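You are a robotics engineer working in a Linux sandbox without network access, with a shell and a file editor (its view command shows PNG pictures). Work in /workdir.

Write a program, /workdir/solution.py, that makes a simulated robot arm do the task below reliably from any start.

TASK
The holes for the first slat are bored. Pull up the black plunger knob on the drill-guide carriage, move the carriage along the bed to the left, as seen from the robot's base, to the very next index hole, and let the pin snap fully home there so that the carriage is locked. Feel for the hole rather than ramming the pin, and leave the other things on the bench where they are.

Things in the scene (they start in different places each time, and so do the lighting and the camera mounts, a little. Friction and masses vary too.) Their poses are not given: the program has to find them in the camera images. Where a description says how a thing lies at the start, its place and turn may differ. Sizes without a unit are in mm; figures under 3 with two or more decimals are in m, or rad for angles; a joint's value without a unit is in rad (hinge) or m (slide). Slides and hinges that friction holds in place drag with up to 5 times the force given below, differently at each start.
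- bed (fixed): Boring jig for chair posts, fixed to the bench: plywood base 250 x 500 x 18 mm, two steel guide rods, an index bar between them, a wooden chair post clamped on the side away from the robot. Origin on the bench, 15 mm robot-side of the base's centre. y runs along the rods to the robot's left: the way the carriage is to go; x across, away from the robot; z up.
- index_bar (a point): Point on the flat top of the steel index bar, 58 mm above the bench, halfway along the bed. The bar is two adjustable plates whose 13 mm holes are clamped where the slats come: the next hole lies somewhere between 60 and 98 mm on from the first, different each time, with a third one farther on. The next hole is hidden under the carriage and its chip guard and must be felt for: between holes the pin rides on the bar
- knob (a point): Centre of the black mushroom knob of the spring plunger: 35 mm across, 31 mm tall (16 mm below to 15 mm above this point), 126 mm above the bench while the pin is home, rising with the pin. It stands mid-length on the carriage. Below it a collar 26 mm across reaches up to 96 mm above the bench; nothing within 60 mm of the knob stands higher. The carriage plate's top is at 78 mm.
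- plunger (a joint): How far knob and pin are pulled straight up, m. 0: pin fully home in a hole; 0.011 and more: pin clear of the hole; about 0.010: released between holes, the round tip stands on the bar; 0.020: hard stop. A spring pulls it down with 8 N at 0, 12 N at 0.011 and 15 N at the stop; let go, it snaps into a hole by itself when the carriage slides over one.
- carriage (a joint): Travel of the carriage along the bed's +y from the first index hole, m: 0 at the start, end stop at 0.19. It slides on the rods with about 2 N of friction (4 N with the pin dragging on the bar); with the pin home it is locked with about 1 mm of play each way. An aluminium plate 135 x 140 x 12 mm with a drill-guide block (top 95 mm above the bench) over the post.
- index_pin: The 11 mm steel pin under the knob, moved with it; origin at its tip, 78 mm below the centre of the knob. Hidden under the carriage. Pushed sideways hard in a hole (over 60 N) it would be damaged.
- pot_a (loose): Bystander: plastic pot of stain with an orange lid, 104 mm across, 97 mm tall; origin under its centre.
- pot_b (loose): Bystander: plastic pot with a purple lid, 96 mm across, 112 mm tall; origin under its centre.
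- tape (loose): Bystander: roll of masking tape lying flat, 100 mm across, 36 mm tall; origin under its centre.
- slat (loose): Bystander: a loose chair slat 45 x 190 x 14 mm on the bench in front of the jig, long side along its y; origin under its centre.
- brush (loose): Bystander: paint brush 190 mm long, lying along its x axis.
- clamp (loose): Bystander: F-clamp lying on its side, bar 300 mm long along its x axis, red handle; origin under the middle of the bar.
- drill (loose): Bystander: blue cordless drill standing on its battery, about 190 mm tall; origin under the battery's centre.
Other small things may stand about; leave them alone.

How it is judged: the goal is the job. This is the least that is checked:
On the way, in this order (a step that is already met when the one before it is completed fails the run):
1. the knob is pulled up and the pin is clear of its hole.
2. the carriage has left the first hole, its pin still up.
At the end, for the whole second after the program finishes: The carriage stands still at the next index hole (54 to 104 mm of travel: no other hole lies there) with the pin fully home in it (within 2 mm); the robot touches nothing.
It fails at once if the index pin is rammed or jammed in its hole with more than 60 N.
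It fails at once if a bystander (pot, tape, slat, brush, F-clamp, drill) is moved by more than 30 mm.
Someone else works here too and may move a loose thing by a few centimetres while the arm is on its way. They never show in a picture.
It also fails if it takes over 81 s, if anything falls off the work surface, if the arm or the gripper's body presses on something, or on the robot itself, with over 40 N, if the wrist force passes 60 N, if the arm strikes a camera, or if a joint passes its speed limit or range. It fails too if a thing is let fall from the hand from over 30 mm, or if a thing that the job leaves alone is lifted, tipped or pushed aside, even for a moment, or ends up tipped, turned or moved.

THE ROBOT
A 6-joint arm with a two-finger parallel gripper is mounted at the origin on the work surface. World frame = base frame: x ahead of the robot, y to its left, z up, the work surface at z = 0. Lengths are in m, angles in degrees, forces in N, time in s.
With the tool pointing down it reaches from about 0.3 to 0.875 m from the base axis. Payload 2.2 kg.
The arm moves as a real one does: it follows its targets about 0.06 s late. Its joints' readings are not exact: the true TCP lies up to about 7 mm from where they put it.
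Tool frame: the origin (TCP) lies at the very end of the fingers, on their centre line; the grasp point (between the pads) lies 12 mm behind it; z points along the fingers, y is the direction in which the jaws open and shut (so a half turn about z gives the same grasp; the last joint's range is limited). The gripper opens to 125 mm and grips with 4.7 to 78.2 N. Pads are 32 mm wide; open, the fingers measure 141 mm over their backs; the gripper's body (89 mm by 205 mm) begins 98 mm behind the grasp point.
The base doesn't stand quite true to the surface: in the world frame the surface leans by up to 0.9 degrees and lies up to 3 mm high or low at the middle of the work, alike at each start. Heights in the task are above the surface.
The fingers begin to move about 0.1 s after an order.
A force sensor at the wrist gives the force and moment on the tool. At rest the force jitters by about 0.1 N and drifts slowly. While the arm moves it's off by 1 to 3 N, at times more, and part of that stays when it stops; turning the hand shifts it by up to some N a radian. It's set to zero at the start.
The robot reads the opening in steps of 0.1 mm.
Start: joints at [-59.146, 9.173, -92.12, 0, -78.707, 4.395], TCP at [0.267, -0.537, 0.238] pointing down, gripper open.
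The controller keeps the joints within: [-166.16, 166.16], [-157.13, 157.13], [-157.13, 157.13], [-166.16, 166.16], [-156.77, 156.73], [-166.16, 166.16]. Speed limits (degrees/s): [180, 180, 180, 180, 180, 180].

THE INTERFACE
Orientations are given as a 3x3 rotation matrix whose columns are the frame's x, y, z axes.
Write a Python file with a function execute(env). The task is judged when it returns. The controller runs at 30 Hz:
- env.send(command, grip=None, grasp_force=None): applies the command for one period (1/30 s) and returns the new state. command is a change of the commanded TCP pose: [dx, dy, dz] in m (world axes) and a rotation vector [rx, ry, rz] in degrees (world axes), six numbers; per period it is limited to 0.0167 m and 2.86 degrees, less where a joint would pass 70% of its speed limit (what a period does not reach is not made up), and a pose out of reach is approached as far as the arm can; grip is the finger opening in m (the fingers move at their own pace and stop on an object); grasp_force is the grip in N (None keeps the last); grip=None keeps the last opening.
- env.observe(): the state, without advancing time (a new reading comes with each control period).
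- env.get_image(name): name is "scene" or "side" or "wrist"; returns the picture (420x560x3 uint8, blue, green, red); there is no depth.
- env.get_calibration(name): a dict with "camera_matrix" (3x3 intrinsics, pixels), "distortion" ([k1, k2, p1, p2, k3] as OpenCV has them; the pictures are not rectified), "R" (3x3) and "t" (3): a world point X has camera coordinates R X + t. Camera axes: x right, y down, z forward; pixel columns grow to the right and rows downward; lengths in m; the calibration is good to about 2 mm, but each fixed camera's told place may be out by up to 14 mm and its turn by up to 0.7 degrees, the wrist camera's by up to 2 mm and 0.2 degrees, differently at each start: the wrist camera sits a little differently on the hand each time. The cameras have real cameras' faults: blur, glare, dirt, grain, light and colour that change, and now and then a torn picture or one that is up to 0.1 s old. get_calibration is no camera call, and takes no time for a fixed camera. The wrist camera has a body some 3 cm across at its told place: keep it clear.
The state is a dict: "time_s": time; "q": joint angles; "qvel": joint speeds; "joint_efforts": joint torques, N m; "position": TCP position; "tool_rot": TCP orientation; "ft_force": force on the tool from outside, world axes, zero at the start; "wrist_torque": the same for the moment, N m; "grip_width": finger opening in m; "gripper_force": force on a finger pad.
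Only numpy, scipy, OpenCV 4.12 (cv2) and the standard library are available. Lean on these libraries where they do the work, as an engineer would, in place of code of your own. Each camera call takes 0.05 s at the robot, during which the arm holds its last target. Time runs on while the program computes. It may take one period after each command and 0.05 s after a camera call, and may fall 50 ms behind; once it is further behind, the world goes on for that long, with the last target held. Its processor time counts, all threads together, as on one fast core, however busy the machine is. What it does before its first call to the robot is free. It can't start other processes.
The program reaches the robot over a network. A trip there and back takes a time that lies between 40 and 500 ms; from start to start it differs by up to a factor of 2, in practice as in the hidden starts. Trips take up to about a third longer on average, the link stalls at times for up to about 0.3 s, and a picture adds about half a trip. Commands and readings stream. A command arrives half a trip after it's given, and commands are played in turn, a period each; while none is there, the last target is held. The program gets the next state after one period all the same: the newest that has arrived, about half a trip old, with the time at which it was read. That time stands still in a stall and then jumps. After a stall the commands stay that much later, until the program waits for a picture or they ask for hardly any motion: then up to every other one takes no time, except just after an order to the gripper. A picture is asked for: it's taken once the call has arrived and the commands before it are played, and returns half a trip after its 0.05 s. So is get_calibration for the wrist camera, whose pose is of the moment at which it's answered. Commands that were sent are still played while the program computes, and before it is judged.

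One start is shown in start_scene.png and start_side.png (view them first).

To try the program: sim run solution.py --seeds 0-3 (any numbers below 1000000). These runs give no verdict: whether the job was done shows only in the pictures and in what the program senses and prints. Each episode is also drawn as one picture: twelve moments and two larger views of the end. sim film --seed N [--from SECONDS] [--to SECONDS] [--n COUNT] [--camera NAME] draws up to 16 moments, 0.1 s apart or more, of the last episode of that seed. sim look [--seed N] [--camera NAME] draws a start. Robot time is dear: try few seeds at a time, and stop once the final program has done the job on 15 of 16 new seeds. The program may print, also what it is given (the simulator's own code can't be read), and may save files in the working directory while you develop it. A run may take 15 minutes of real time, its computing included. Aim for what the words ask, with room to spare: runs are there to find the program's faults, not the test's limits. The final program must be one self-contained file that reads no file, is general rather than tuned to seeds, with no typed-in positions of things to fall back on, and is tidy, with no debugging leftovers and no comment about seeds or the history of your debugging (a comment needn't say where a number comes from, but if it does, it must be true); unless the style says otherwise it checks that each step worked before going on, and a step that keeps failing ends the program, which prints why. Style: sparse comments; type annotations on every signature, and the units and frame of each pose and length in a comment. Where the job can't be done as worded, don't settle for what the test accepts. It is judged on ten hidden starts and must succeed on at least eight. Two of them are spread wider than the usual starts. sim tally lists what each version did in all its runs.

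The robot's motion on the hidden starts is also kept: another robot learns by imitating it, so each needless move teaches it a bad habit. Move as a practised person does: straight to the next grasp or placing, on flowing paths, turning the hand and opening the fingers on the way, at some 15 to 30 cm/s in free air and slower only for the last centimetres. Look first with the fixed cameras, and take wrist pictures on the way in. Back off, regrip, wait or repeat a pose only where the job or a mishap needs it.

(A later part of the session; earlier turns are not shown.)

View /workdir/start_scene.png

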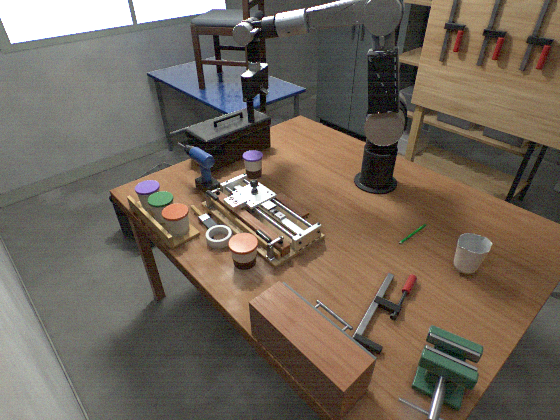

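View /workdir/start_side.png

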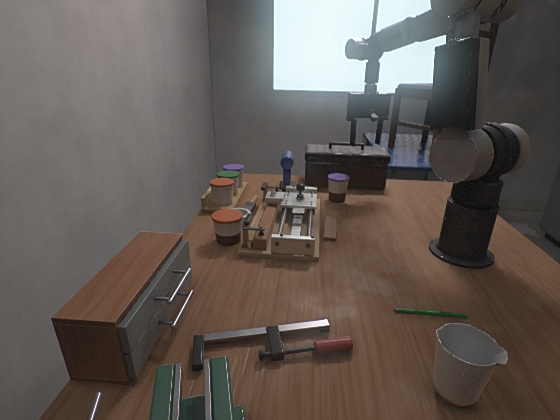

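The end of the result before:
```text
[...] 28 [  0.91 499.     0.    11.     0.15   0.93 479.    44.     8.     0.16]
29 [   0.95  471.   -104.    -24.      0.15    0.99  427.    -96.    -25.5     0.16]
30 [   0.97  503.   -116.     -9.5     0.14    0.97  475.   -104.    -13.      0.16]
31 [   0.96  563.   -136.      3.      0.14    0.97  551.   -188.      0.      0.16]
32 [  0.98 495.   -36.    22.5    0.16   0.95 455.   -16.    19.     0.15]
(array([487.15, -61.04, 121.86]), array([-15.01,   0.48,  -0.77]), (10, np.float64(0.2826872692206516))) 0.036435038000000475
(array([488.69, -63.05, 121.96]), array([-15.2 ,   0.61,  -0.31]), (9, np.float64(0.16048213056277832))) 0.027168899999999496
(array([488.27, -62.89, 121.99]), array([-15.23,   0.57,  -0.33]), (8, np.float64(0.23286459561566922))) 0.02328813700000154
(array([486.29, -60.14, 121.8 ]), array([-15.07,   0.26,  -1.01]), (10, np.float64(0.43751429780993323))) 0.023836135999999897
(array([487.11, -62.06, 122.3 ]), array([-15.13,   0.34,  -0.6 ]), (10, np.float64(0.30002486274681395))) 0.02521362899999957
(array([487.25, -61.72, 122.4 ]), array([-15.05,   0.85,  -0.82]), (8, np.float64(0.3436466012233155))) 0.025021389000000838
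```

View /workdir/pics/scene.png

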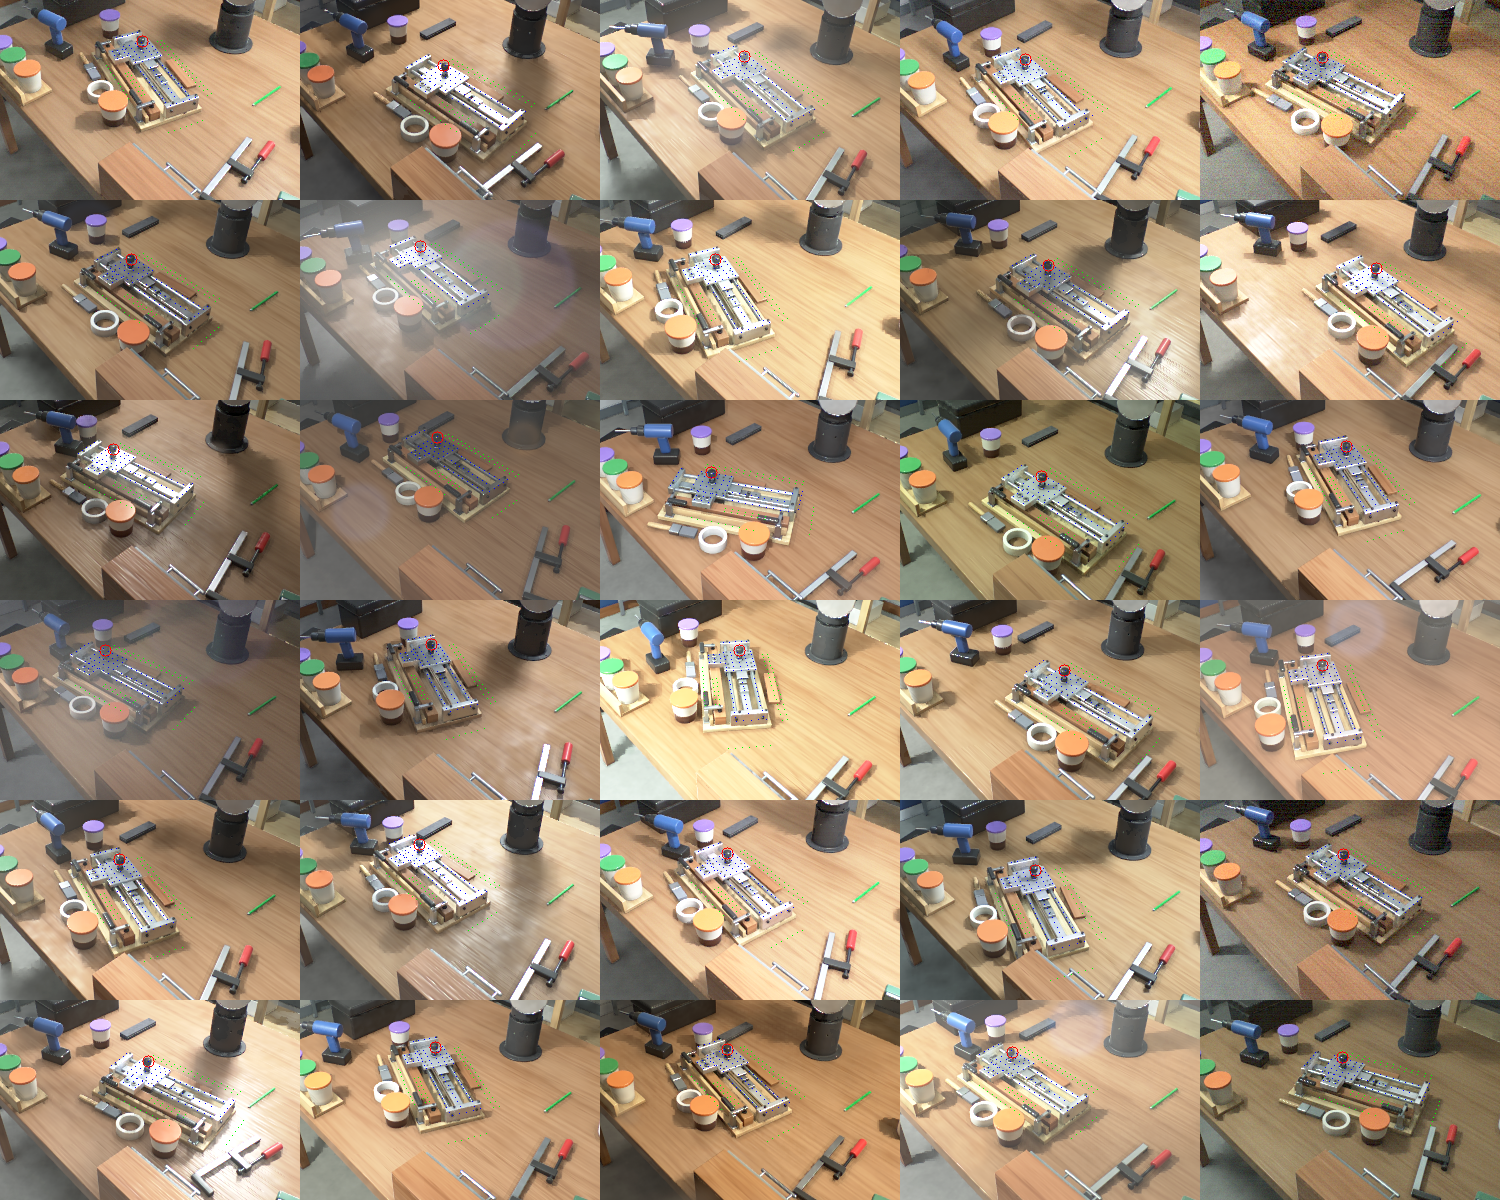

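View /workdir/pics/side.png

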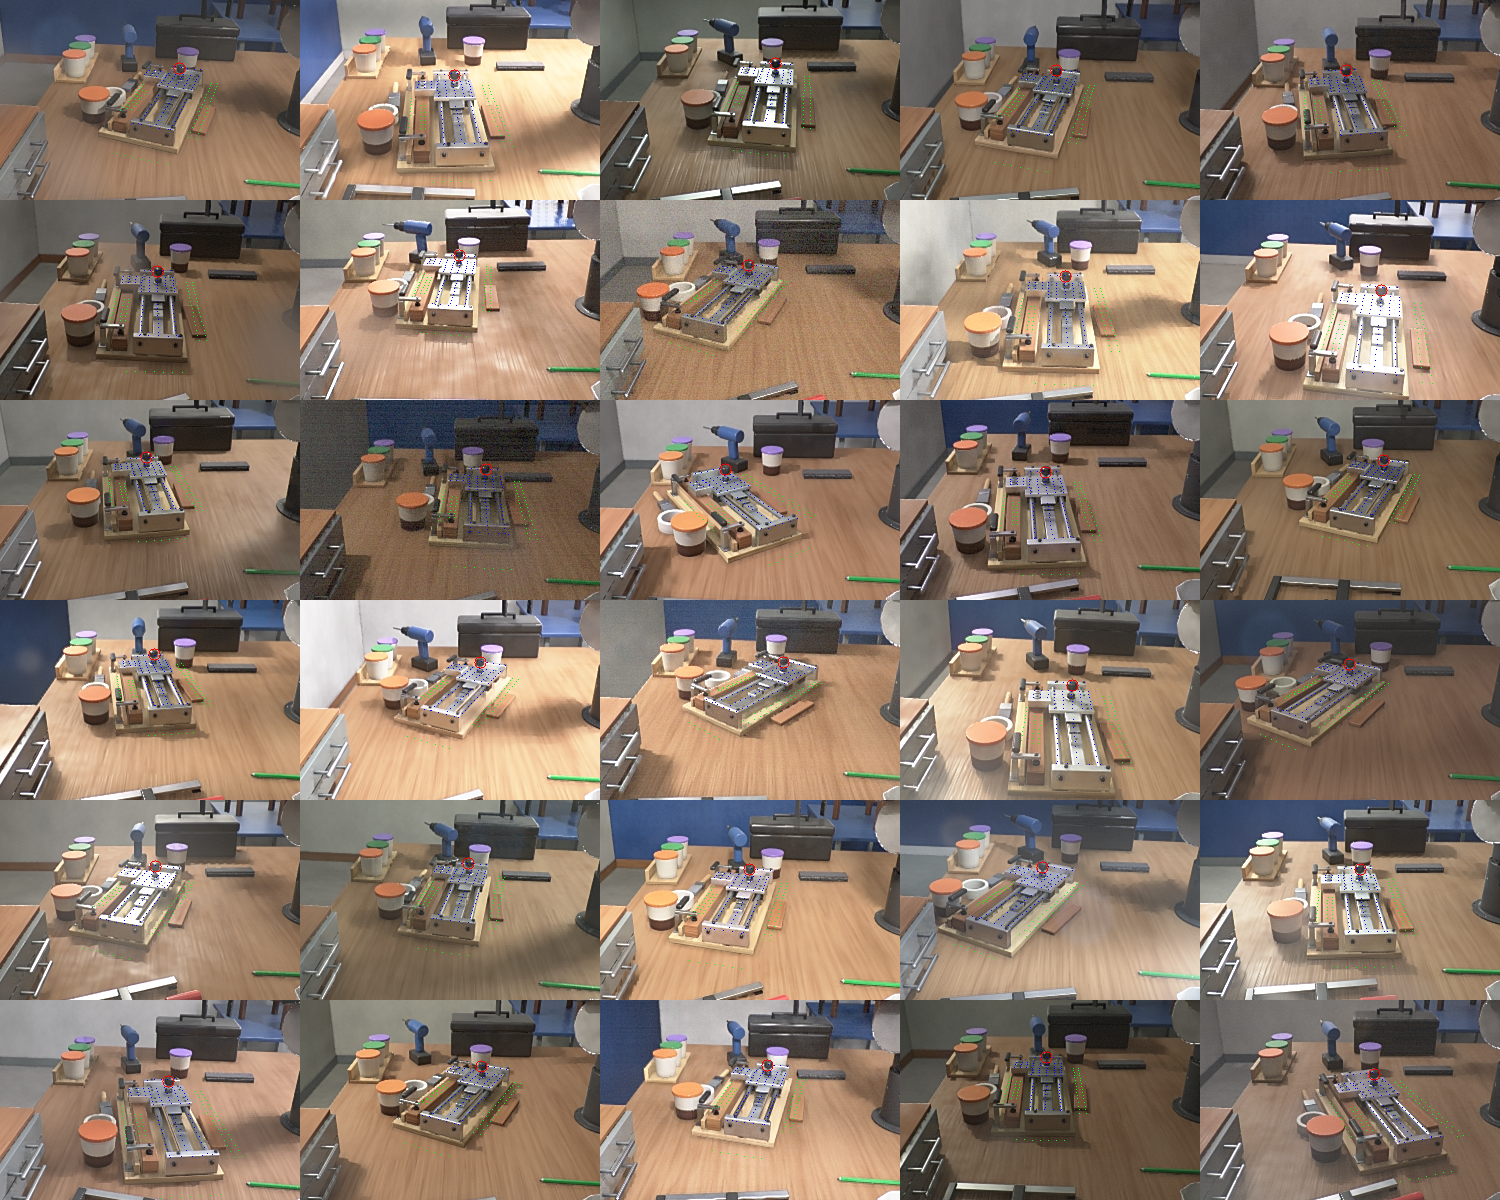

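```bash
cd /workdir; cat > dev/exp_tail.py <<'E'
import pickle
DOWN=Rotation.from_euler('x',np.pi)
def execute(env):
    log=[]
    try: run(env,log)
    finally: pickle.dump(log,open('/workdir/data/exp.pkl','wb'))
def run(env,log):
    sc,jig=find_jig(env.get_image('scene'),Camera.read(env,'scene'))
    P=np.array([.2673,-.5372,.2384]); R=yaw_rotation(np.radians(-63.541))*DOWN
    def step(d,rv=np.zeros(3),tag='',**k):
        nonlocal P
        P=P+d; s=env.send(np.r_[d,rv],**k); J=jig.inverse()
        log.append((tag,s['time_s'],J.apply(P),J.apply(s['position']),J.rotation.apply(s['ft_force']),J.rotation.apply(s['wrist_torque']),s['grip_width'],s['gripper_force']))
        if np.linalg.norm(s['ft_force'])>42: raise RuntimeError('force')
        return log[-1][4]
    def go(p,T,hold=0,tag='',**k):
        nonlocal R
        Rt=yaw_rotation(yaw_of(jig.rotation))*DOWN; rv=(Rt*R.inv()).as_rotvec(degrees=True); dp=jig.apply(np.array(p))-P
        u=np.linspace(0,1,int(T*30)+1); u=u**3*(10-15*u+6*u*u)
        for du in np.r_[np.diff(u),np.zeros(hold)]: step(dp*du,rv*du,tag,**k)
        R=Rt
    go([-.04,0,.21],2.8,5,'look',grip=.065)
    jig=find_carriage(env.get_image('wrist'),Camera.read(env,'wrist'),jig); print(jig.apply(KNOB),jig.rotation.as_euler('ZYX',degrees=True),DEBUG)
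    jig=Pose(jig.apply(KNOB)-KNOB,yaw_rotation(yaw_of(jig.rotation)))
    go([0,0,.112],1.2,15,'down')
    go([0,0,.112],.1,40,'close',grip=.02,grasp_force=40)
    go([0,0,.127],1.5,20,'lift')
    go([0,.03,.127],1.5,20,'move')
    for i in range(150):
        f=step(np.array([0,0,-.002/30]),tag='lower')
        if f[2]>-7: break
    for i in range(30): step(np.zeros(3),tag='wait')
    while jig.inverse().apply(P)[1]<.108: step(jig.rotation.apply([0,.010/30,0]),tag='slide')
    for i in range(20): step(np.zeros(3),tag='wait')
E
cat dev/vision.py dev/exp_tail.py > dev/exp.py; sim run dev/exp.py --seeds 2; python3 -c "
import pickle,numpy as np
np.set_printoptions(precision=2,suppress=True,linewidth=200,floatmode='fixed',sign=' ')
l=pickle.load(open('data/exp.pkl','rb'))
for i,r in enumerate(l):
  if i>120 and i%(2 if r[0]=='close' else 3)==0: print(i,r[0],'%.2f'%r[1],r[2]*1e3,r[3]*1e3,r[4].round(1),'%.1f %.1f'%(r[6]*1e3,r[7]))"
```

```text
seed 2: ran (26.56 s, 0.18 s of it while the program computed)
  peaks (forces smoothed over 0.04 s; joint_speed as a share of its limit): {'wrist_N': 20.01, 'joint_speed': 0.26}
  printed:
    [ 0.48724222 -0.06084886  0.12190304] [-15.03968972   0.39982124  -0.57736098] [(10, np.float64(0.37618514442410256))]
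seed 2 drawn, picture: /workdir/pics/film_5_2.png
1 run
123 down 5.59 [ -0.01   0.01 112.02] [-10.86   9.24 141.39] [-0.70  0.70 -0.00] 65.0 0.0
126 down 5.70 [   0.00    0.00  112.00] [ -6.22   4.68 127.08] [ 0.30 -0.00 -0.50] 65.0 0.0
129 down 5.78 [   0.00    0.00  112.00] [ -3.39   2.20 119.23] [ 0.10 -0.10 -0.30] 65.0 0.0
132 down 5.90 [   0.00    0.00  112.00] [ -0.88   0.35 113.24] [ 0.20 -0.30 -0.40] 65.0 0.0
135 down 6.00 [   0.00    0.00  112.00] [   0.06    0.06  112.08] [-0.10 -0.00 -0.20] 65.0 0.0
138 down 6.07 [   0.00    0.00  112.00] [   0.35    0.21  112.33] [-0.30  0.20  0.50] 65.0 0.0
140 close 6.17 [   0.00    0.00  112.00] [   0.14    0.11  112.11] [-0.40  0.00 -0.10] 65.0 0.0
142 close 6.21 [   0.00    0.00  112.00] [   0.24    0.17  112.17] [-0.20  0.20 -0.00] 65.0 0.0
144 close 6.28 [   0.00    0.00  112.00] [   0.38    0.15  112.29] [ 0.00  0.00  0.10] 65.0 0.0
146 close 6.37 [   0.00    0.00  112.00] [   0.16    0.12  112.11] [ 0.00  0.10  0.00] 65.0 0.0
148 close 6.42 [   0.00    0.00  112.00] [   0.08    0.11  112.06] [ 0.00 -0.00  0.00] 65.0 0.0
150 close 6.48 [   0.00    0.00  112.00] [   0.02    0.09  112.01] [-0.10  0.00  0.10] 65.0 0.0
152 close 6.57 [   0.00    0.00  112.00] [   0.03    0.10  112.01] [-0.10  0.10  0.00] 65.0 0.0
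154 close 6.63 [   0.00    0.00  112.00] [   0.03    0.08  112.01] [-0.10  0.00  0.00] 59.0 0.0
156 close 6.70 [   0.00    0.00  112.00] [   0.02    0.09  112.00] [-0.00  0.00  0.10] 43.8 0.0
158 close 6.77 [   0.00    0.00  112.00] [   0.02    0.17  112.01] [ 0.00  0.40  0.20] 33.4 40.0
160 close 6.83 [   0.00    0.00  112.00] [   0.02    0.17  112.01] [-0.10  0.50  0.20] 33.4 40.0
162 close 6.90 [   0.00    0.00  112.00] [   0.02    0.17  112.01] [-0.10  0.50  0.00] 33.4 40.0
164 close 6.97 [   0.00    0.00  112.00] [   0.02    0.18  112.01] [-0.00  0.40  0.10] 33.4 40.0
166 close 7.03 [   0.00    0.00  112.00] [   0.02    0.17  112.01] [-0.10  0.50  0.00] 33.4 40.0
168 close 7.10 [   0.00    0.00  112.00] [   0.03    0.18  112.01] [-0.00  0.40 -0.30] 33.4 40.0
170 close 7.16 [   0.00    0.00  112.00] [   0.03    0.18  112.01] [-0.00  0.40 -0.70] 33.4 40.0
172 close 7.22 [   0.00    0.00  112.00] [   0.02    0.18  112.01] [ 0.20  0.50 -0.70] 33.4 40.0
174 close 7.29 [   0.00    0.00  112.00] [   0.02    0.18  112.01] [ 0.10  0.40 -0.70] 33.4 40.0
176 close 7.37 [   0.00    0.00  112.00] [   0.02    0.18  112.01] [ 0.10  0.40 -0.70] 33.4 40.0
178 close 7.43 [   0.00    0.00  112.00] [   0.03    0.18  112.01] [ 0.10  0.40 -0.80] 33.4 40.0
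180 close 7.49 [   0.00    0.00  112.00] [   0.03    0.18  112.01] [ 0.10  0.40 -0.70] 33.4 40.0
182 close 7.53 [   0.00    0.00  112.00] [   0.02    0.18  112.01] [ 0.20  0.40 -0.80] 33.4 40.0
183 lift 7.60 [   0.00    0.00  112.00] [   0.03    0.18  112.01] [ 0.10  0.50 -0.80] 33.4 40.0
186 lift 7.68 [   0.00    0.00  112.09] [   0.03    0.18  112.01] [ 0.20  0.30 -0.80] 33.4 40.0
189 lift 7.80 [   0.00    0.00  112.44] [   0.03    0.18  112.01] [ 0.10  0.40 -0.80] 33.4 40.0
192 lift 7.88 [   0.00    0.00  113.15] [   0.02    0.18  112.01] [ 0.10  0.40 -0.90] 33.4 40.0
195 lift 8.00 [   0.00    0.00  114.23] [   0.02    0.18  112.01] [ 0.20  0.40 -0.90] 33.4 40.0
198 lift 8.10 [   0.00    0.00  115.66] [   0.02    0.18  112.02] [ 0.30  0.40 -1.00] 33.4 40.0
201 lift 8.20 [   0.00    0.00  117.35] [   0.03    0.18  112.03] [ 0.70  0.40 -2.90] 33.4 40.0
204 lift 8.30 [   0.00    0.00  119.19] [   0.03    0.18  112.06] [ 1.30  0.20 -6.20] 33.4 40.0
207 lift 8.38 [   0.00    0.00  121.05] [   0.01    0.18  112.12] [  3.40   0.30 -10.20] 33.4 40.0
210 lift 8.49 [   0.00    0.00  122.80] [   0.01    0.19  113.66] [  5.30   0.40 -11.00] 33.4 40.0
213 lift 8.60 [   0.00    0.00  124.33] [   0.03    0.21  115.92] [  5.10   0.60 -11.80] 33.4 40.0
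216 lift 8.68 [   0.00    0.00  125.53] [   0.05    0.22  117.48] [  5.20   0.70 -12.20] 33.4 40.0
219 lift 8.80 [   0.00    0.00  126.37] [   0.07    0.23  119.41] [  5.50   0.50 -12.80] 33.4 40.0
222 lift 8.90 [   0.00    0.00  126.83] [   0.09    0.25  121.14] [  5.60   0.80 -13.40] 33.4 40.0
225 lift 9.00 [   0.00    0.00  126.99] [   0.11    0.26  122.65] [  5.50   0.60 -13.90] 33.4 40.0
228 lift 9.10 [   0.00    0.00  127.00] [   0.12    0.27  123.88] [  5.80   0.60 -14.20] 33.4 40.0
231 lift 9.20 [   0.00    0.00  127.00] [   0.13    0.28  124.76] [  5.90   0.70 -14.60] 33.4 40.0
234 lift 9.30 [   0.00    0.00  127.00] [   0.14    0.28  125.28] [  6.00   0.60 -14.60] 33.4 40.0
237 lift 9.40 [   0.00    0.00  127.00] [   0.14    0.28  125.48] [  6.00   0.70 -14.50] 33.4 40.0
240 lift 9.49 [   0.00    0.00  127.00] [   0.14    0.28  125.50] [  6.00   0.60 -14.50] 33.4 40.0
243 lift 9.58 [   0.00    0.00  127.00] [   0.14    0.28  125.50] [  6.10   0.70 -14.50] 33.4 40.0
246 lift 9.69 [   0.00    0.00  127.00] [   0.14    0.28  125.50] [  6.00   0.70 -14.50] 33.4 40.0
249 move 9.79 [   0.00    0.02  127.00] [   0.14    0.28  125.50] [  6.00   0.70 -14.40] 33.4 40.0
252 move 9.90 [   0.00    0.35  127.00] [   0.14    0.28  125.50] [  6.00   0.70 -14.50] 33.4 40.0
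255 move 9.99 [   0.00    1.27  127.00] [   0.14    0.28  125.50] [  6.00   0.70 -14.50] 33.4 40.0
258 move 10.08 [   0.00    2.93  127.00] [   0.14    0.28  125.50] [  6.00   0.70 -14.40] 33.4 40.0
261 move 10.20 [   0.00    5.34  127.00] [   0.14    0.28  125.50] [  5.90   0.60 -14.40] 33.4 40.0
264 move 10.30 [   0.00    8.39  127.00] [   0.14    0.28  125.50] [  6.00   0.60 -14.60] 33.4 40.0
267 move 10.38 [   0.00   11.90  127.00] [   0.14    0.28  125.52] [  5.80   0.20 -14.60] 33.4 40.0
270 move 10.49 [ -0.00  15.62 127.00] [   0.14    0.30  125.86] [  5.90  -4.00 -14.80] 33.4 40.0
273 move 10.60 [ -0.00  19.30 127.00] [   0.16    1.58  126.08] [  5.90  -4.30 -14.80] 33.4 40.0
276 move 10.68 [ -0.00  22.68 127.00] [   0.20    4.02  126.20] [  5.90  -3.40 -14.90] 33.4 40.0
279 move 10.77 [ -0.00  25.54 127.00] [   0.23    6.67  126.21] [  6.10  -4.00 -14.80] 33.4 40.0
282 move 10.89 [ -0.00  27.71 127.00] [   0.29   11.27  126.22] [  6.00  -3.90 -14.30] 33.4 40.0
285 move 11.00 [ -0.00  29.12 127.00] [   0.34   15.35  126.23] [  6.30  -3.70 -14.70] 33.4 40.0
288 move 11.10 [ -0.00  29.82 127.00] [   0.38   18.90  126.24] [  6.00  -3.60 -14.70] 33.4 40.0
291 move 11.18 [ -0.00  30.00 127.00] [   0.42   21.52  126.24] [  6.40  -3.50 -14.70] 33.4 40.0
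294 move 11.30 [ -0.00  30.00 127.00] [   0.46   24.45  126.24] [  6.30  -3.40 -14.50] 33.4 40.0
297 move 11.39 [ -0.00  30.00 127.00] [   0.48   26.03  126.25] [  6.40  -3.70 -14.80] 33.4 40.0
300 move 11.49 [ -0.00  30.00 127.00] [   0.49   27.01  126.25] [  6.40  -3.50 -14.80] 33.4 40.0
303 move 11.59 [ -0.00  30.00 127.00] [   0.49   27.37  126.25] [  6.60  -3.50 -14.70] 33.4 40.0
306 move 11.70 [ -0.00  30.00 127.00] [   0.49   27.39  126.25] [  6.50  -3.40 -14.70] 33.4 40.0
309 move 11.78 [ -0.00  30.00 127.00] [   0.49   27.39  126.25] [  6.50  -3.40 -14.70] 33.4 40.0
312 move 11.89 [ -0.00  30.00 127.00] [   0.49   27.39  126.25] [  6.50  -3.40 -14.80] 33.4 40.0
315 lower 12.00 [ -0.00  30.00 126.80] [   0.49   27.39  126.25] [  6.60  -3.40 -14.70] 33.4 40.0
318 lower 12.09 [ -0.00  30.00 126.60] [   0.49   27.39  126.25] [  6.50  -3.40 -14.70] 33.4 40.0
321 lower 12.20 [ -0.00  30.00 126.40] [   0.49   27.39  126.25] [  6.40  -3.40 -14.70] 33.4 40.0
324 lower 12.29 [ -0.00  30.00 126.20] [   0.49   27.39  126.25] [  6.50  -3.40 -14.80] 33.4 40.0
327 lower 12.40 [ -0.00  30.00 126.00] [   0.49   27.39  126.25] [  6.40  -3.40 -14.10] 33.4 40.0
330 lower 12.50 [ -0.00  30.00 125.80] [   0.49   27.39  126.15] [  6.50  -3.50 -14.20] 33.4 40.0
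333 lower 12.58 [ -0.00  30.00 125.60] [   0.48   27.39  126.08] [  6.60  -3.40 -14.10] 33.4 40.0
336 lower 12.69 [ -0.00  30.00 125.40] [   0.48   27.39  126.01] [  6.60  -3.40 -14.00] 33.4 40.0
339 lower 12.79 [ -0.00  30.00 125.20] [   0.47   27.39  125.87] [  6.80  -3.30 -14.00] 33.4 40.0
342 lower 12.88 [ -0.00  30.00 125.00] [   0.47   27.39  125.81] [  6.80  -3.20 -13.90] 33.4 40.0
345 lower 13.00 [ -0.00  30.00 124.80] [   0.47   27.38  125.64] [  6.60  -3.40 -13.90] 33.4 40.0
348 lower 13.10 [ -0.00  30.00 124.60] [   0.47   27.38  125.52] [  6.40  -3.30 -13.70] 33.4 40.0
351 lower 13.20 [ -0.00  30.00 124.40] [   0.47   27.38  125.39] [  6.20  -3.40 -13.80] 33.4 40.0
354 lower 13.28 [ -0.00  30.00 124.20] [   0.47   27.38  125.28] [  6.10  -3.40 -13.80] 33.4 40.0
357 lower 13.39 [ -0.00  30.00 124.00] [   0.47   27.38  125.14] [  5.90  -3.50 -13.70] 33.4 40.0
360 lower 13.50 [ -0.00  30.00 123.80] [   0.47   27.38  125.01] [  5.70  -3.60 -13.60] 33.4 40.0
363 lower 13.59 [ -0.00  30.00 123.60] [   0.47   27.40  124.89] [  5.40  -3.70 -13.60] 33.4 40.0
366 lower 13.70 [ -0.00  30.00 123.40] [   0.47   27.40  124.75] [  5.40  -3.60 -13.60] 33.4 40.0
369 lower 13.80 [ -0.00  30.00 123.20] [   0.46   27.42  124.62] [  5.20  -3.60 -13.50] 33.4 40.0
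372 lower 13.89 [ -0.00  30.00 123.00] [   0.46   27.43  124.50] [  5.00  -3.60 -13.40] 33.4 40.0
375 lower 14.00 [ -0.00  30.00 122.80] [   0.46   27.44  124.36] [  4.90  -3.60 -13.40] 33.4 40.0
378 lower 14.09 [ -0.00  30.00 122.60] [   0.46   27.45  124.24] [  4.80  -3.60 -13.40] 33.4 40.0
381 lower 14.20 [ -0.00  30.00 122.40] [   0.46   27.46  124.03] [  4.80  -3.50 -13.20] 33.4 40.0
384 lower 14.28 [ -0.00  30.00 122.20] [   0.46   27.45  123.86] [  4.80  -3.40 -13.30] 33.4 40.0
387 lower 14.40 [ -0.00  30.00 122.00] [   0.45   27.45  123.63] [  4.80  -3.40 -13.10] 33.4 40.0
390 lower 14.50 [ -0.00  30.00 121.80] [   0.45   27.45  123.42] [  4.70  -3.50 -13.00] 33.4 40.0
393 lower 14.60 [ -0.00  30.00 121.60] [   0.45   27.45  123.24] [  4.70  -3.30 -12.90] 33.4 40.0
396 lower 14.69 [ -0.00  30.00 121.40] [   0.45   27.45  123.07] [  4.70  -3.30 -12.90] 33.4 40.0
399 lower 14.80 [ -0.00  30.00 121.20] [   0.45   27.45  122.87] [  4.60  -3.40 -12.90] 33.4 40.0
402 lower 14.89 [ -0.00  30.00 121.00] [   0.45   27.45  122.69] [  4.50  -3.30 -12.80] 33.4 40.0
405 lower 14.99 [ -0.00  30.00 120.80] [   0.44   27.44  122.51] [  4.50  -3.40 -12.70] 33.4 40.0
408 lower 15.09 [ -0.00  30.00 120.60] [   0.44   27.44  122.40] [  4.10  -3.30 -11.80] 33.4 40.0
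411 lower 15.20 [ -0.00  30.00 120.40] [   0.45   27.44  122.38] [  3.90  -3.20 -10.80] 33.4 40.0
414 lower 15.30 [ -0.00  30.00 120.20] [   0.45   27.44  122.37] [ 3.60 -3.20 -9.80] 33.4 40.0
417 lower 15.40 [ -0.00  30.00 120.00] [   0.46   27.45  122.35] [ 2.70 -3.50 -7.70] 33.4 40.0
420 wait 15.50 [ -0.00  30.00 119.93] [   0.46   27.52  122.31] [ 1.80 -5.00 -4.20] 33.4 40.0
423 wait 15.57 [ -0.00  30.00 119.93] [   0.47   27.72  122.30] [ 1.50 -4.90 -3.20] 33.4 40.0
426 wait 15.70 [ -0.00  30.00 119.93] [   0.47   27.77  122.28] [ 1.30 -5.20 -2.10] 33.4 40.0
429 wait 15.79 [ -0.00  30.00 119.93] [   0.47   27.77  122.27] [ 0.80 -5.30 -1.00] 33.4 40.0
432 wait 15.88 [ -0.00  30.00 119.93] [   0.47   27.77  122.27] [ 0.80 -5.20 -0.80] 33.4 40.0
435 wait 16.00 [ -0.00  30.00 119.93] [   0.47   27.78  122.27] [ 0.70 -5.20 -0.90] 33.4 40.0
438 wait 16.10 [ -0.00  30.00 119.93] [   0.47   27.77  122.27] [ 0.80 -5.20 -0.80] 33.4 40.0
441 wait 16.20 [ -0.00  30.00 119.93] [   0.48   27.77  122.27] [ 0.70 -5.20 -0.70] 33.4 40.0
444 wait 16.29 [ -0.00  30.00 119.93] [   0.47   27.77  122.27] [ 0.70 -5.20 -0.80] 33.4 40.0
447 wait 16.39 [ -0.00  30.00 119.93] [   0.47   27.77  122.27] [ 0.80 -5.30 -0.70] 33.4 40.0
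450 slide 16.50 [ -0.00  30.67 119.93] [   0.48   27.77  122.27] [ 0.90 -5.30 -0.80] 33.4 40.0
453 slide 16.60 [ -0.00  31.67 119.93] [   0.47   27.77  122.27] [ 0.80 -5.30 -0.70] 33.4 40.0
456 slide 16.68 [ -0.00  32.67 119.93] [   0.48   27.78  122.27] [ 0.70 -5.30 -0.90] 33.4 40.0
459 slide 16.79 [ -0.00  33.67 119.93] [   0.48   27.77  122.27] [ 0.90 -5.20 -0.80] 33.4 40.0
462 slide 16.79 [ -0.00  34.67 119.93] [   0.48   27.77  122.27] [ 0.90 -5.20 -0.80] 33.4 40.0
465 slide 17.00 [ -0.00  35.67 119.93] [   0.49   29.01  122.25] [ 1.60 -5.90  0.60] 33.4 40.0
468 slide 17.10 [ -0.00  36.67 119.93] [   0.50   29.64  122.24] [ 1.40 -5.50  1.20] 33.4 40.0
471 slide 17.20 [   0.00   37.67  119.93] [   0.50   29.65  122.24] [ 1.50 -6.50  1.40] 33.4 40.0
474 slide 17.30 [   0.00   38.67  119.93] [   0.51   30.42  122.22] [ 1.70 -6.40  2.80] 33.4 40.0
477 slide 17.40 [   0.00   39.67  119.93] [   0.52   31.30  122.21] [ 2.00 -6.60  3.50] 33.4 40.0
480 slide 17.50 [   0.00   40.67  119.93] [   0.53   32.27  122.20] [ 2.10 -6.70  3.20] 33.4 40.0
483 slide 17.58 [   0.00   41.67  119.93] [   0.54   33.10  122.20] [ 2.10 -6.70  3.50] 33.4 40.0
486 slide 17.70 [   0.00   42.67  119.93] [   0.56   34.27  122.19] [ 2.10 -6.80  3.10] 33.4 40.0
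489 slide 17.77 [   0.00   43.67  119.93] [   0.56   34.93  122.19] [ 2.00 -6.80  3.00] 33.4 40.0
492 slide 17.89 [   0.00   44.67  119.93] [   0.58   36.18  122.18] [ 2.00 -6.70  3.20] 33.4 40.0
495 slide 18.00 [   0.00   45.67  119.93] [   0.60   37.26  122.18] [ 2.20 -6.80  3.20] 33.4 40.0
498 slide 18.10 [   0.00   46.67  119.93] [   0.61   38.26  122.17] [ 2.20 -6.60  3.20] 33.4 40.0
501 slide 18.20 [   0.00   47.67  119.93] [   0.62   39.26  122.17] [ 2.30 -6.80  3.30] 33.4 40.0
504 slide 18.30 [   0.00   48.67  119.93] [   0.63   40.26  122.16] [ 2.30 -6.50  3.30] 33.4 40.0
507 slide 18.40 [   0.00   49.67  119.93] [   0.64   41.25  122.15] [ 2.40 -6.60  3.10] 33.4 40.0
510 slide 18.49 [   0.00   50.67  119.93] [   0.66   42.17  122.15] [ 2.40 -6.60  2.90] 33.4 40.0
513 slide 18.58 [   0.00   51.67  119.93] [   0.67   43.09  122.14] [ 2.40 -6.50  3.00] 33.4 40.0
516 slide 18.70 [   0.00   52.67  119.93] [   0.68   44.25  122.14] [ 2.60 -6.90  3.10] 33.4 40.0
519 slide 18.80 [   0.00   53.67  119.93] [   0.70   45.26  122.13] [ 2.60 -6.60  3.00] 33.4 40.0
522 slide 18.88 [   0.00   54.67  119.93] [   0.71   46.09  122.13] [ 2.70 -6.60  2.70] 33.4 40.0
525 slide 18.97 [   0.00   55.67  119.93] [   0.72   46.92  122.12] [ 2.60 -6.40  2.70] 33.4 40.0
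528 slide 18.97 [   0.00   56.67  119.93] [   0.72   46.92  122.12] [ 2.60 -6.40  2.70] 33.4 40.0
531 slide 19.20 [   0.00   57.67  119.93] [   0.75   49.40  122.06] [ 2.40 -6.40  2.50] 33.4 40.0
534 slide 19.30 [   0.00   58.67  119.93] [   0.76   50.31  122.05] [ 2.70 -6.60  2.60] 33.4 40.0
537 slide 19.40 [   0.00   59.67  119.93] [   0.78   51.31  122.04] [ 2.60 -6.60  2.60] 33.4 40.0
540 slide 19.49 [   0.00   60.67  119.93] [   0.79   52.23  122.04] [ 2.70 -6.50  2.40] 33.4 40.0
543 slide 19.60 [   0.00   61.67  119.93] [   0.80   53.31  122.03] [ 2.60 -6.70  2.40] 33.4 40.0
546 slide 19.69 [   0.00   62.67  119.93] [   0.81   54.23  122.03] [ 2.60 -6.70  2.40] 33.4 40.0
549 slide 19.79 [   0.00   63.67  119.93] [   0.83   55.22  122.02] [ 2.70 -6.50  2.40] 33.4 40.0
552 slide 19.90 [   0.00   64.67  119.93] [   0.84   56.31  122.02] [ 2.60 -6.50  2.30] 33.4 40.0
555 slide 19.99 [   0.00   65.67  119.93] [   0.85   57.22  122.01] [ 2.90 -6.60  2.20] 33.4 40.0
558 slide 20.09 [   0.00   66.67  119.93] [   0.86   58.22  122.01] [ 2.80 -6.50  2.30] 33.4 40.0
561 slide 20.19 [   0.00   67.67  119.93] [   0.88   59.22  122.00] [ 2.90 -6.50  2.20] 33.4 40.0
564 slide 20.28 [   0.00   68.67  119.93] [   0.89   60.14  121.99] [ 2.90 -6.60  2.00] 33.4 40.0
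567 slide 20.40 [   0.00   69.67  119.93] [   0.91   61.43  121.97] [ 3.20 -5.90  1.80] 33.4 40.0
570 slide 20.49 [   0.00   70.67  119.93] [   0.94   63.47  121.51] [ 3.30 -1.70 -2.80] 33.4 40.0
573 slide 20.60 [   0.00   71.67  119.93] [   0.93   65.72  119.86] [ 6.30 -0.90 -9.90] 33.4 40.0
576 slide 20.70 [   0.00   72.67  119.93] [   0.91   66.27  119.31] [  7.70  -2.80 -11.30] 33.4 40.0
579 slide 20.79 [   0.00   73.67  119.93] [   0.91   66.87  119.09] [  7.90  -3.60 -11.70] 33.4 40.0
582 slide 20.90 [   0.00   74.67  119.93] [   0.93   68.00  119.09] [  7.80  -3.90 -11.70] 33.4 40.0
585 slide 20.99 [   0.00   75.67  119.93] [   0.94   68.89  119.08] [  8.00  -3.70 -11.80] 33.4 40.0
588 slide 21.09 [   0.00   76.67  119.93] [   0.95   69.82  119.08] [  8.00  -3.70 -11.90] 33.4 40.0
591 slide 21.20 [   0.00   77.67  119.93] [   0.95   69.95  119.08] [  7.80  -6.40 -11.30] 33.4 40.0
594 slide 21.29 [   0.00   78.67  119.93] [   0.94   70.05  119.07] [  7.70  -8.00 -10.70] 33.4 40.0
597 slide 21.38 [   0.00   79.67  119.93] [   0.94   70.14  119.07] [  7.40  -9.60 -10.40] 33.4 40.0
600 slide 21.50 [   0.00   80.67  119.93] [   0.94   70.28  119.07] [  7.20 -12.00  -9.60] 33.5 40.0
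603 slide 21.60 [   0.00   81.67  119.93] [   0.94   70.42  119.15] [  7.00 -13.80  -8.70] 33.5 40.0
606 slide 21.70 [   0.00   82.67  119.93] [   0.94   70.63  119.32] [  7.00 -15.40  -7.50] 33.5 40.0
609 slide 21.80 [   0.00   83.67  119.93] [   0.94   70.88  119.53] [  6.80 -16.90  -6.50] 33.5 40.0
612 slide 21.89 [   0.00   84.67  119.93] [   0.95   71.20  119.80] [  6.60 -18.10  -4.50] 33.5 40.0
615 slide 22.00 [   0.00   85.67  119.93] [   0.97   71.77  120.27] [  5.80 -19.10  -2.20] 33.5 40.0
618 slide 22.10 [   0.00   86.67  119.93] [   0.99   72.40  120.76] [  4.80 -19.50   1.20] 33.5 40.0
621 slide 22.20 [   0.00   87.67  119.93] [   1.08   75.12  121.82] [  1.20 -13.00   6.80] 33.4 40.0
624 slide 22.30 [   0.00   88.67  119.93] [   1.17   80.77  121.87] [ 3.10 -4.20  2.30] 33.4 40.0
627 slide 22.40 [   0.00   89.67  119.93] [   1.17   81.28  121.86] [ 3.30 -7.40  3.40] 33.4 40.0
630 slide 22.50 [   0.00   90.67  119.93] [   1.18   82.51  121.86] [ 3.20 -6.80  2.80] 33.4 40.0
633 slide 22.60 [   0.00   91.67  119.93] [   1.20   83.47  121.85] [ 3.40 -7.00  2.80] 33.4 40.0
636 slide 22.70 [   0.00   92.67  119.93] [   1.21   84.48  121.84] [ 3.40 -6.80  3.10] 33.4 40.0
639 slide 22.80 [   0.00   93.67  119.93] [   1.22   85.49  121.84] [ 3.30 -6.80  3.00] 33.4 40.0
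642 slide 22.90 [   0.00   94.67  119.93] [   1.24   86.49  121.83] [ 3.40 -6.80  2.90] 33.4 40.0
645 slide 22.98 [   0.00   95.67  119.93] [   1.25   87.32  121.83] [ 3.30 -6.60  2.80] 33.4 40.0
648 slide 23.10 [   0.00   96.67  119.93] [   1.26   88.49  121.82] [ 3.40 -6.70  2.90] 33.4 40.0
651 slide 23.19 [   0.00   97.67  119.93] [   1.28   89.41  121.82] [ 3.60 -6.70  2.90] 33.4 40.0
654 slide 23.30 [   0.00   98.67  119.93] [   1.29   90.50  121.81] [ 3.40 -6.60  2.90] 33.4 40.0
657 slide 23.40 [   0.00   99.67  119.93] [   1.31   91.50  121.80] [ 3.40 -6.40  2.90] 33.4 40.0
660 slide 23.49 [   0.00  100.67  119.93] [   1.32   92.42  121.80] [ 3.50 -6.80  2.90] 33.4 40.0
663 slide 23.60 [   0.00  101.67  119.93] [   1.33   93.51  121.79] [ 3.60 -6.70  2.90] 33.4 40.0
666 slide 23.67 [   0.00  102.67  119.93] [   1.34   94.18  121.79] [ 3.50 -6.60  2.80] 33.4 40.0
669 slide 23.77 [   0.00  103.67  119.93] [   1.36   95.27  121.78] [ 3.70 -6.50  2.90] 33.4 40.0
672 slide 23.90 [   0.00  104.67  119.93] [   1.38   96.52  121.77] [ 3.50 -6.70  3.00] 33.4 40.0
675 slide 24.00 [   0.00  105.67  119.93] [   1.39   97.53  121.77] [ 3.60 -6.70  2.70] 33.4 40.0
678 slide 24.09 [   0.00  106.67  119.93] [   1.40   98.45  121.76] [ 3.60 -6.50  2.80] 33.4 40.0
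681 slide 24.19 [   0.00  107.67  119.93] [   1.41   99.45  121.76] [ 3.80 -6.70  2.90] 33.4 40.0
684 wait 24.29 [   0.00  108.00  119.93] [   1.43  100.46  121.75] [ 3.50 -6.60  2.70] 33.4 40.0
687 wait 24.40 [   0.00  108.00  119.93] [   1.44  101.54  121.74] [ 3.70 -6.80  2.70] 33.4 40.0
690 wait 24.48 [   0.00  108.00  119.93] [   1.45  102.30  121.74] [ 3.80 -6.70  2.90] 33.4 40.0
693 wait 24.57 [   0.00  108.00  119.93] [   1.47  103.30  121.73] [ 3.80 -6.70  2.80] 33.4 40.0
696 wait 24.70 [   0.00  108.00  119.93] [   1.48  104.55  121.72] [ 3.70 -6.80  2.50] 33.4 40.0
699 wait 24.79 [   0.00  108.00  119.93] [   1.50  105.44  121.72] [ 3.70 -6.20  2.60] 33.4 40.0
702 wait 24.89 [   0.00  108.00  119.93] [   1.50  105.57  121.72] [ 3.70 -6.10  2.60] 33.4 40.0
```

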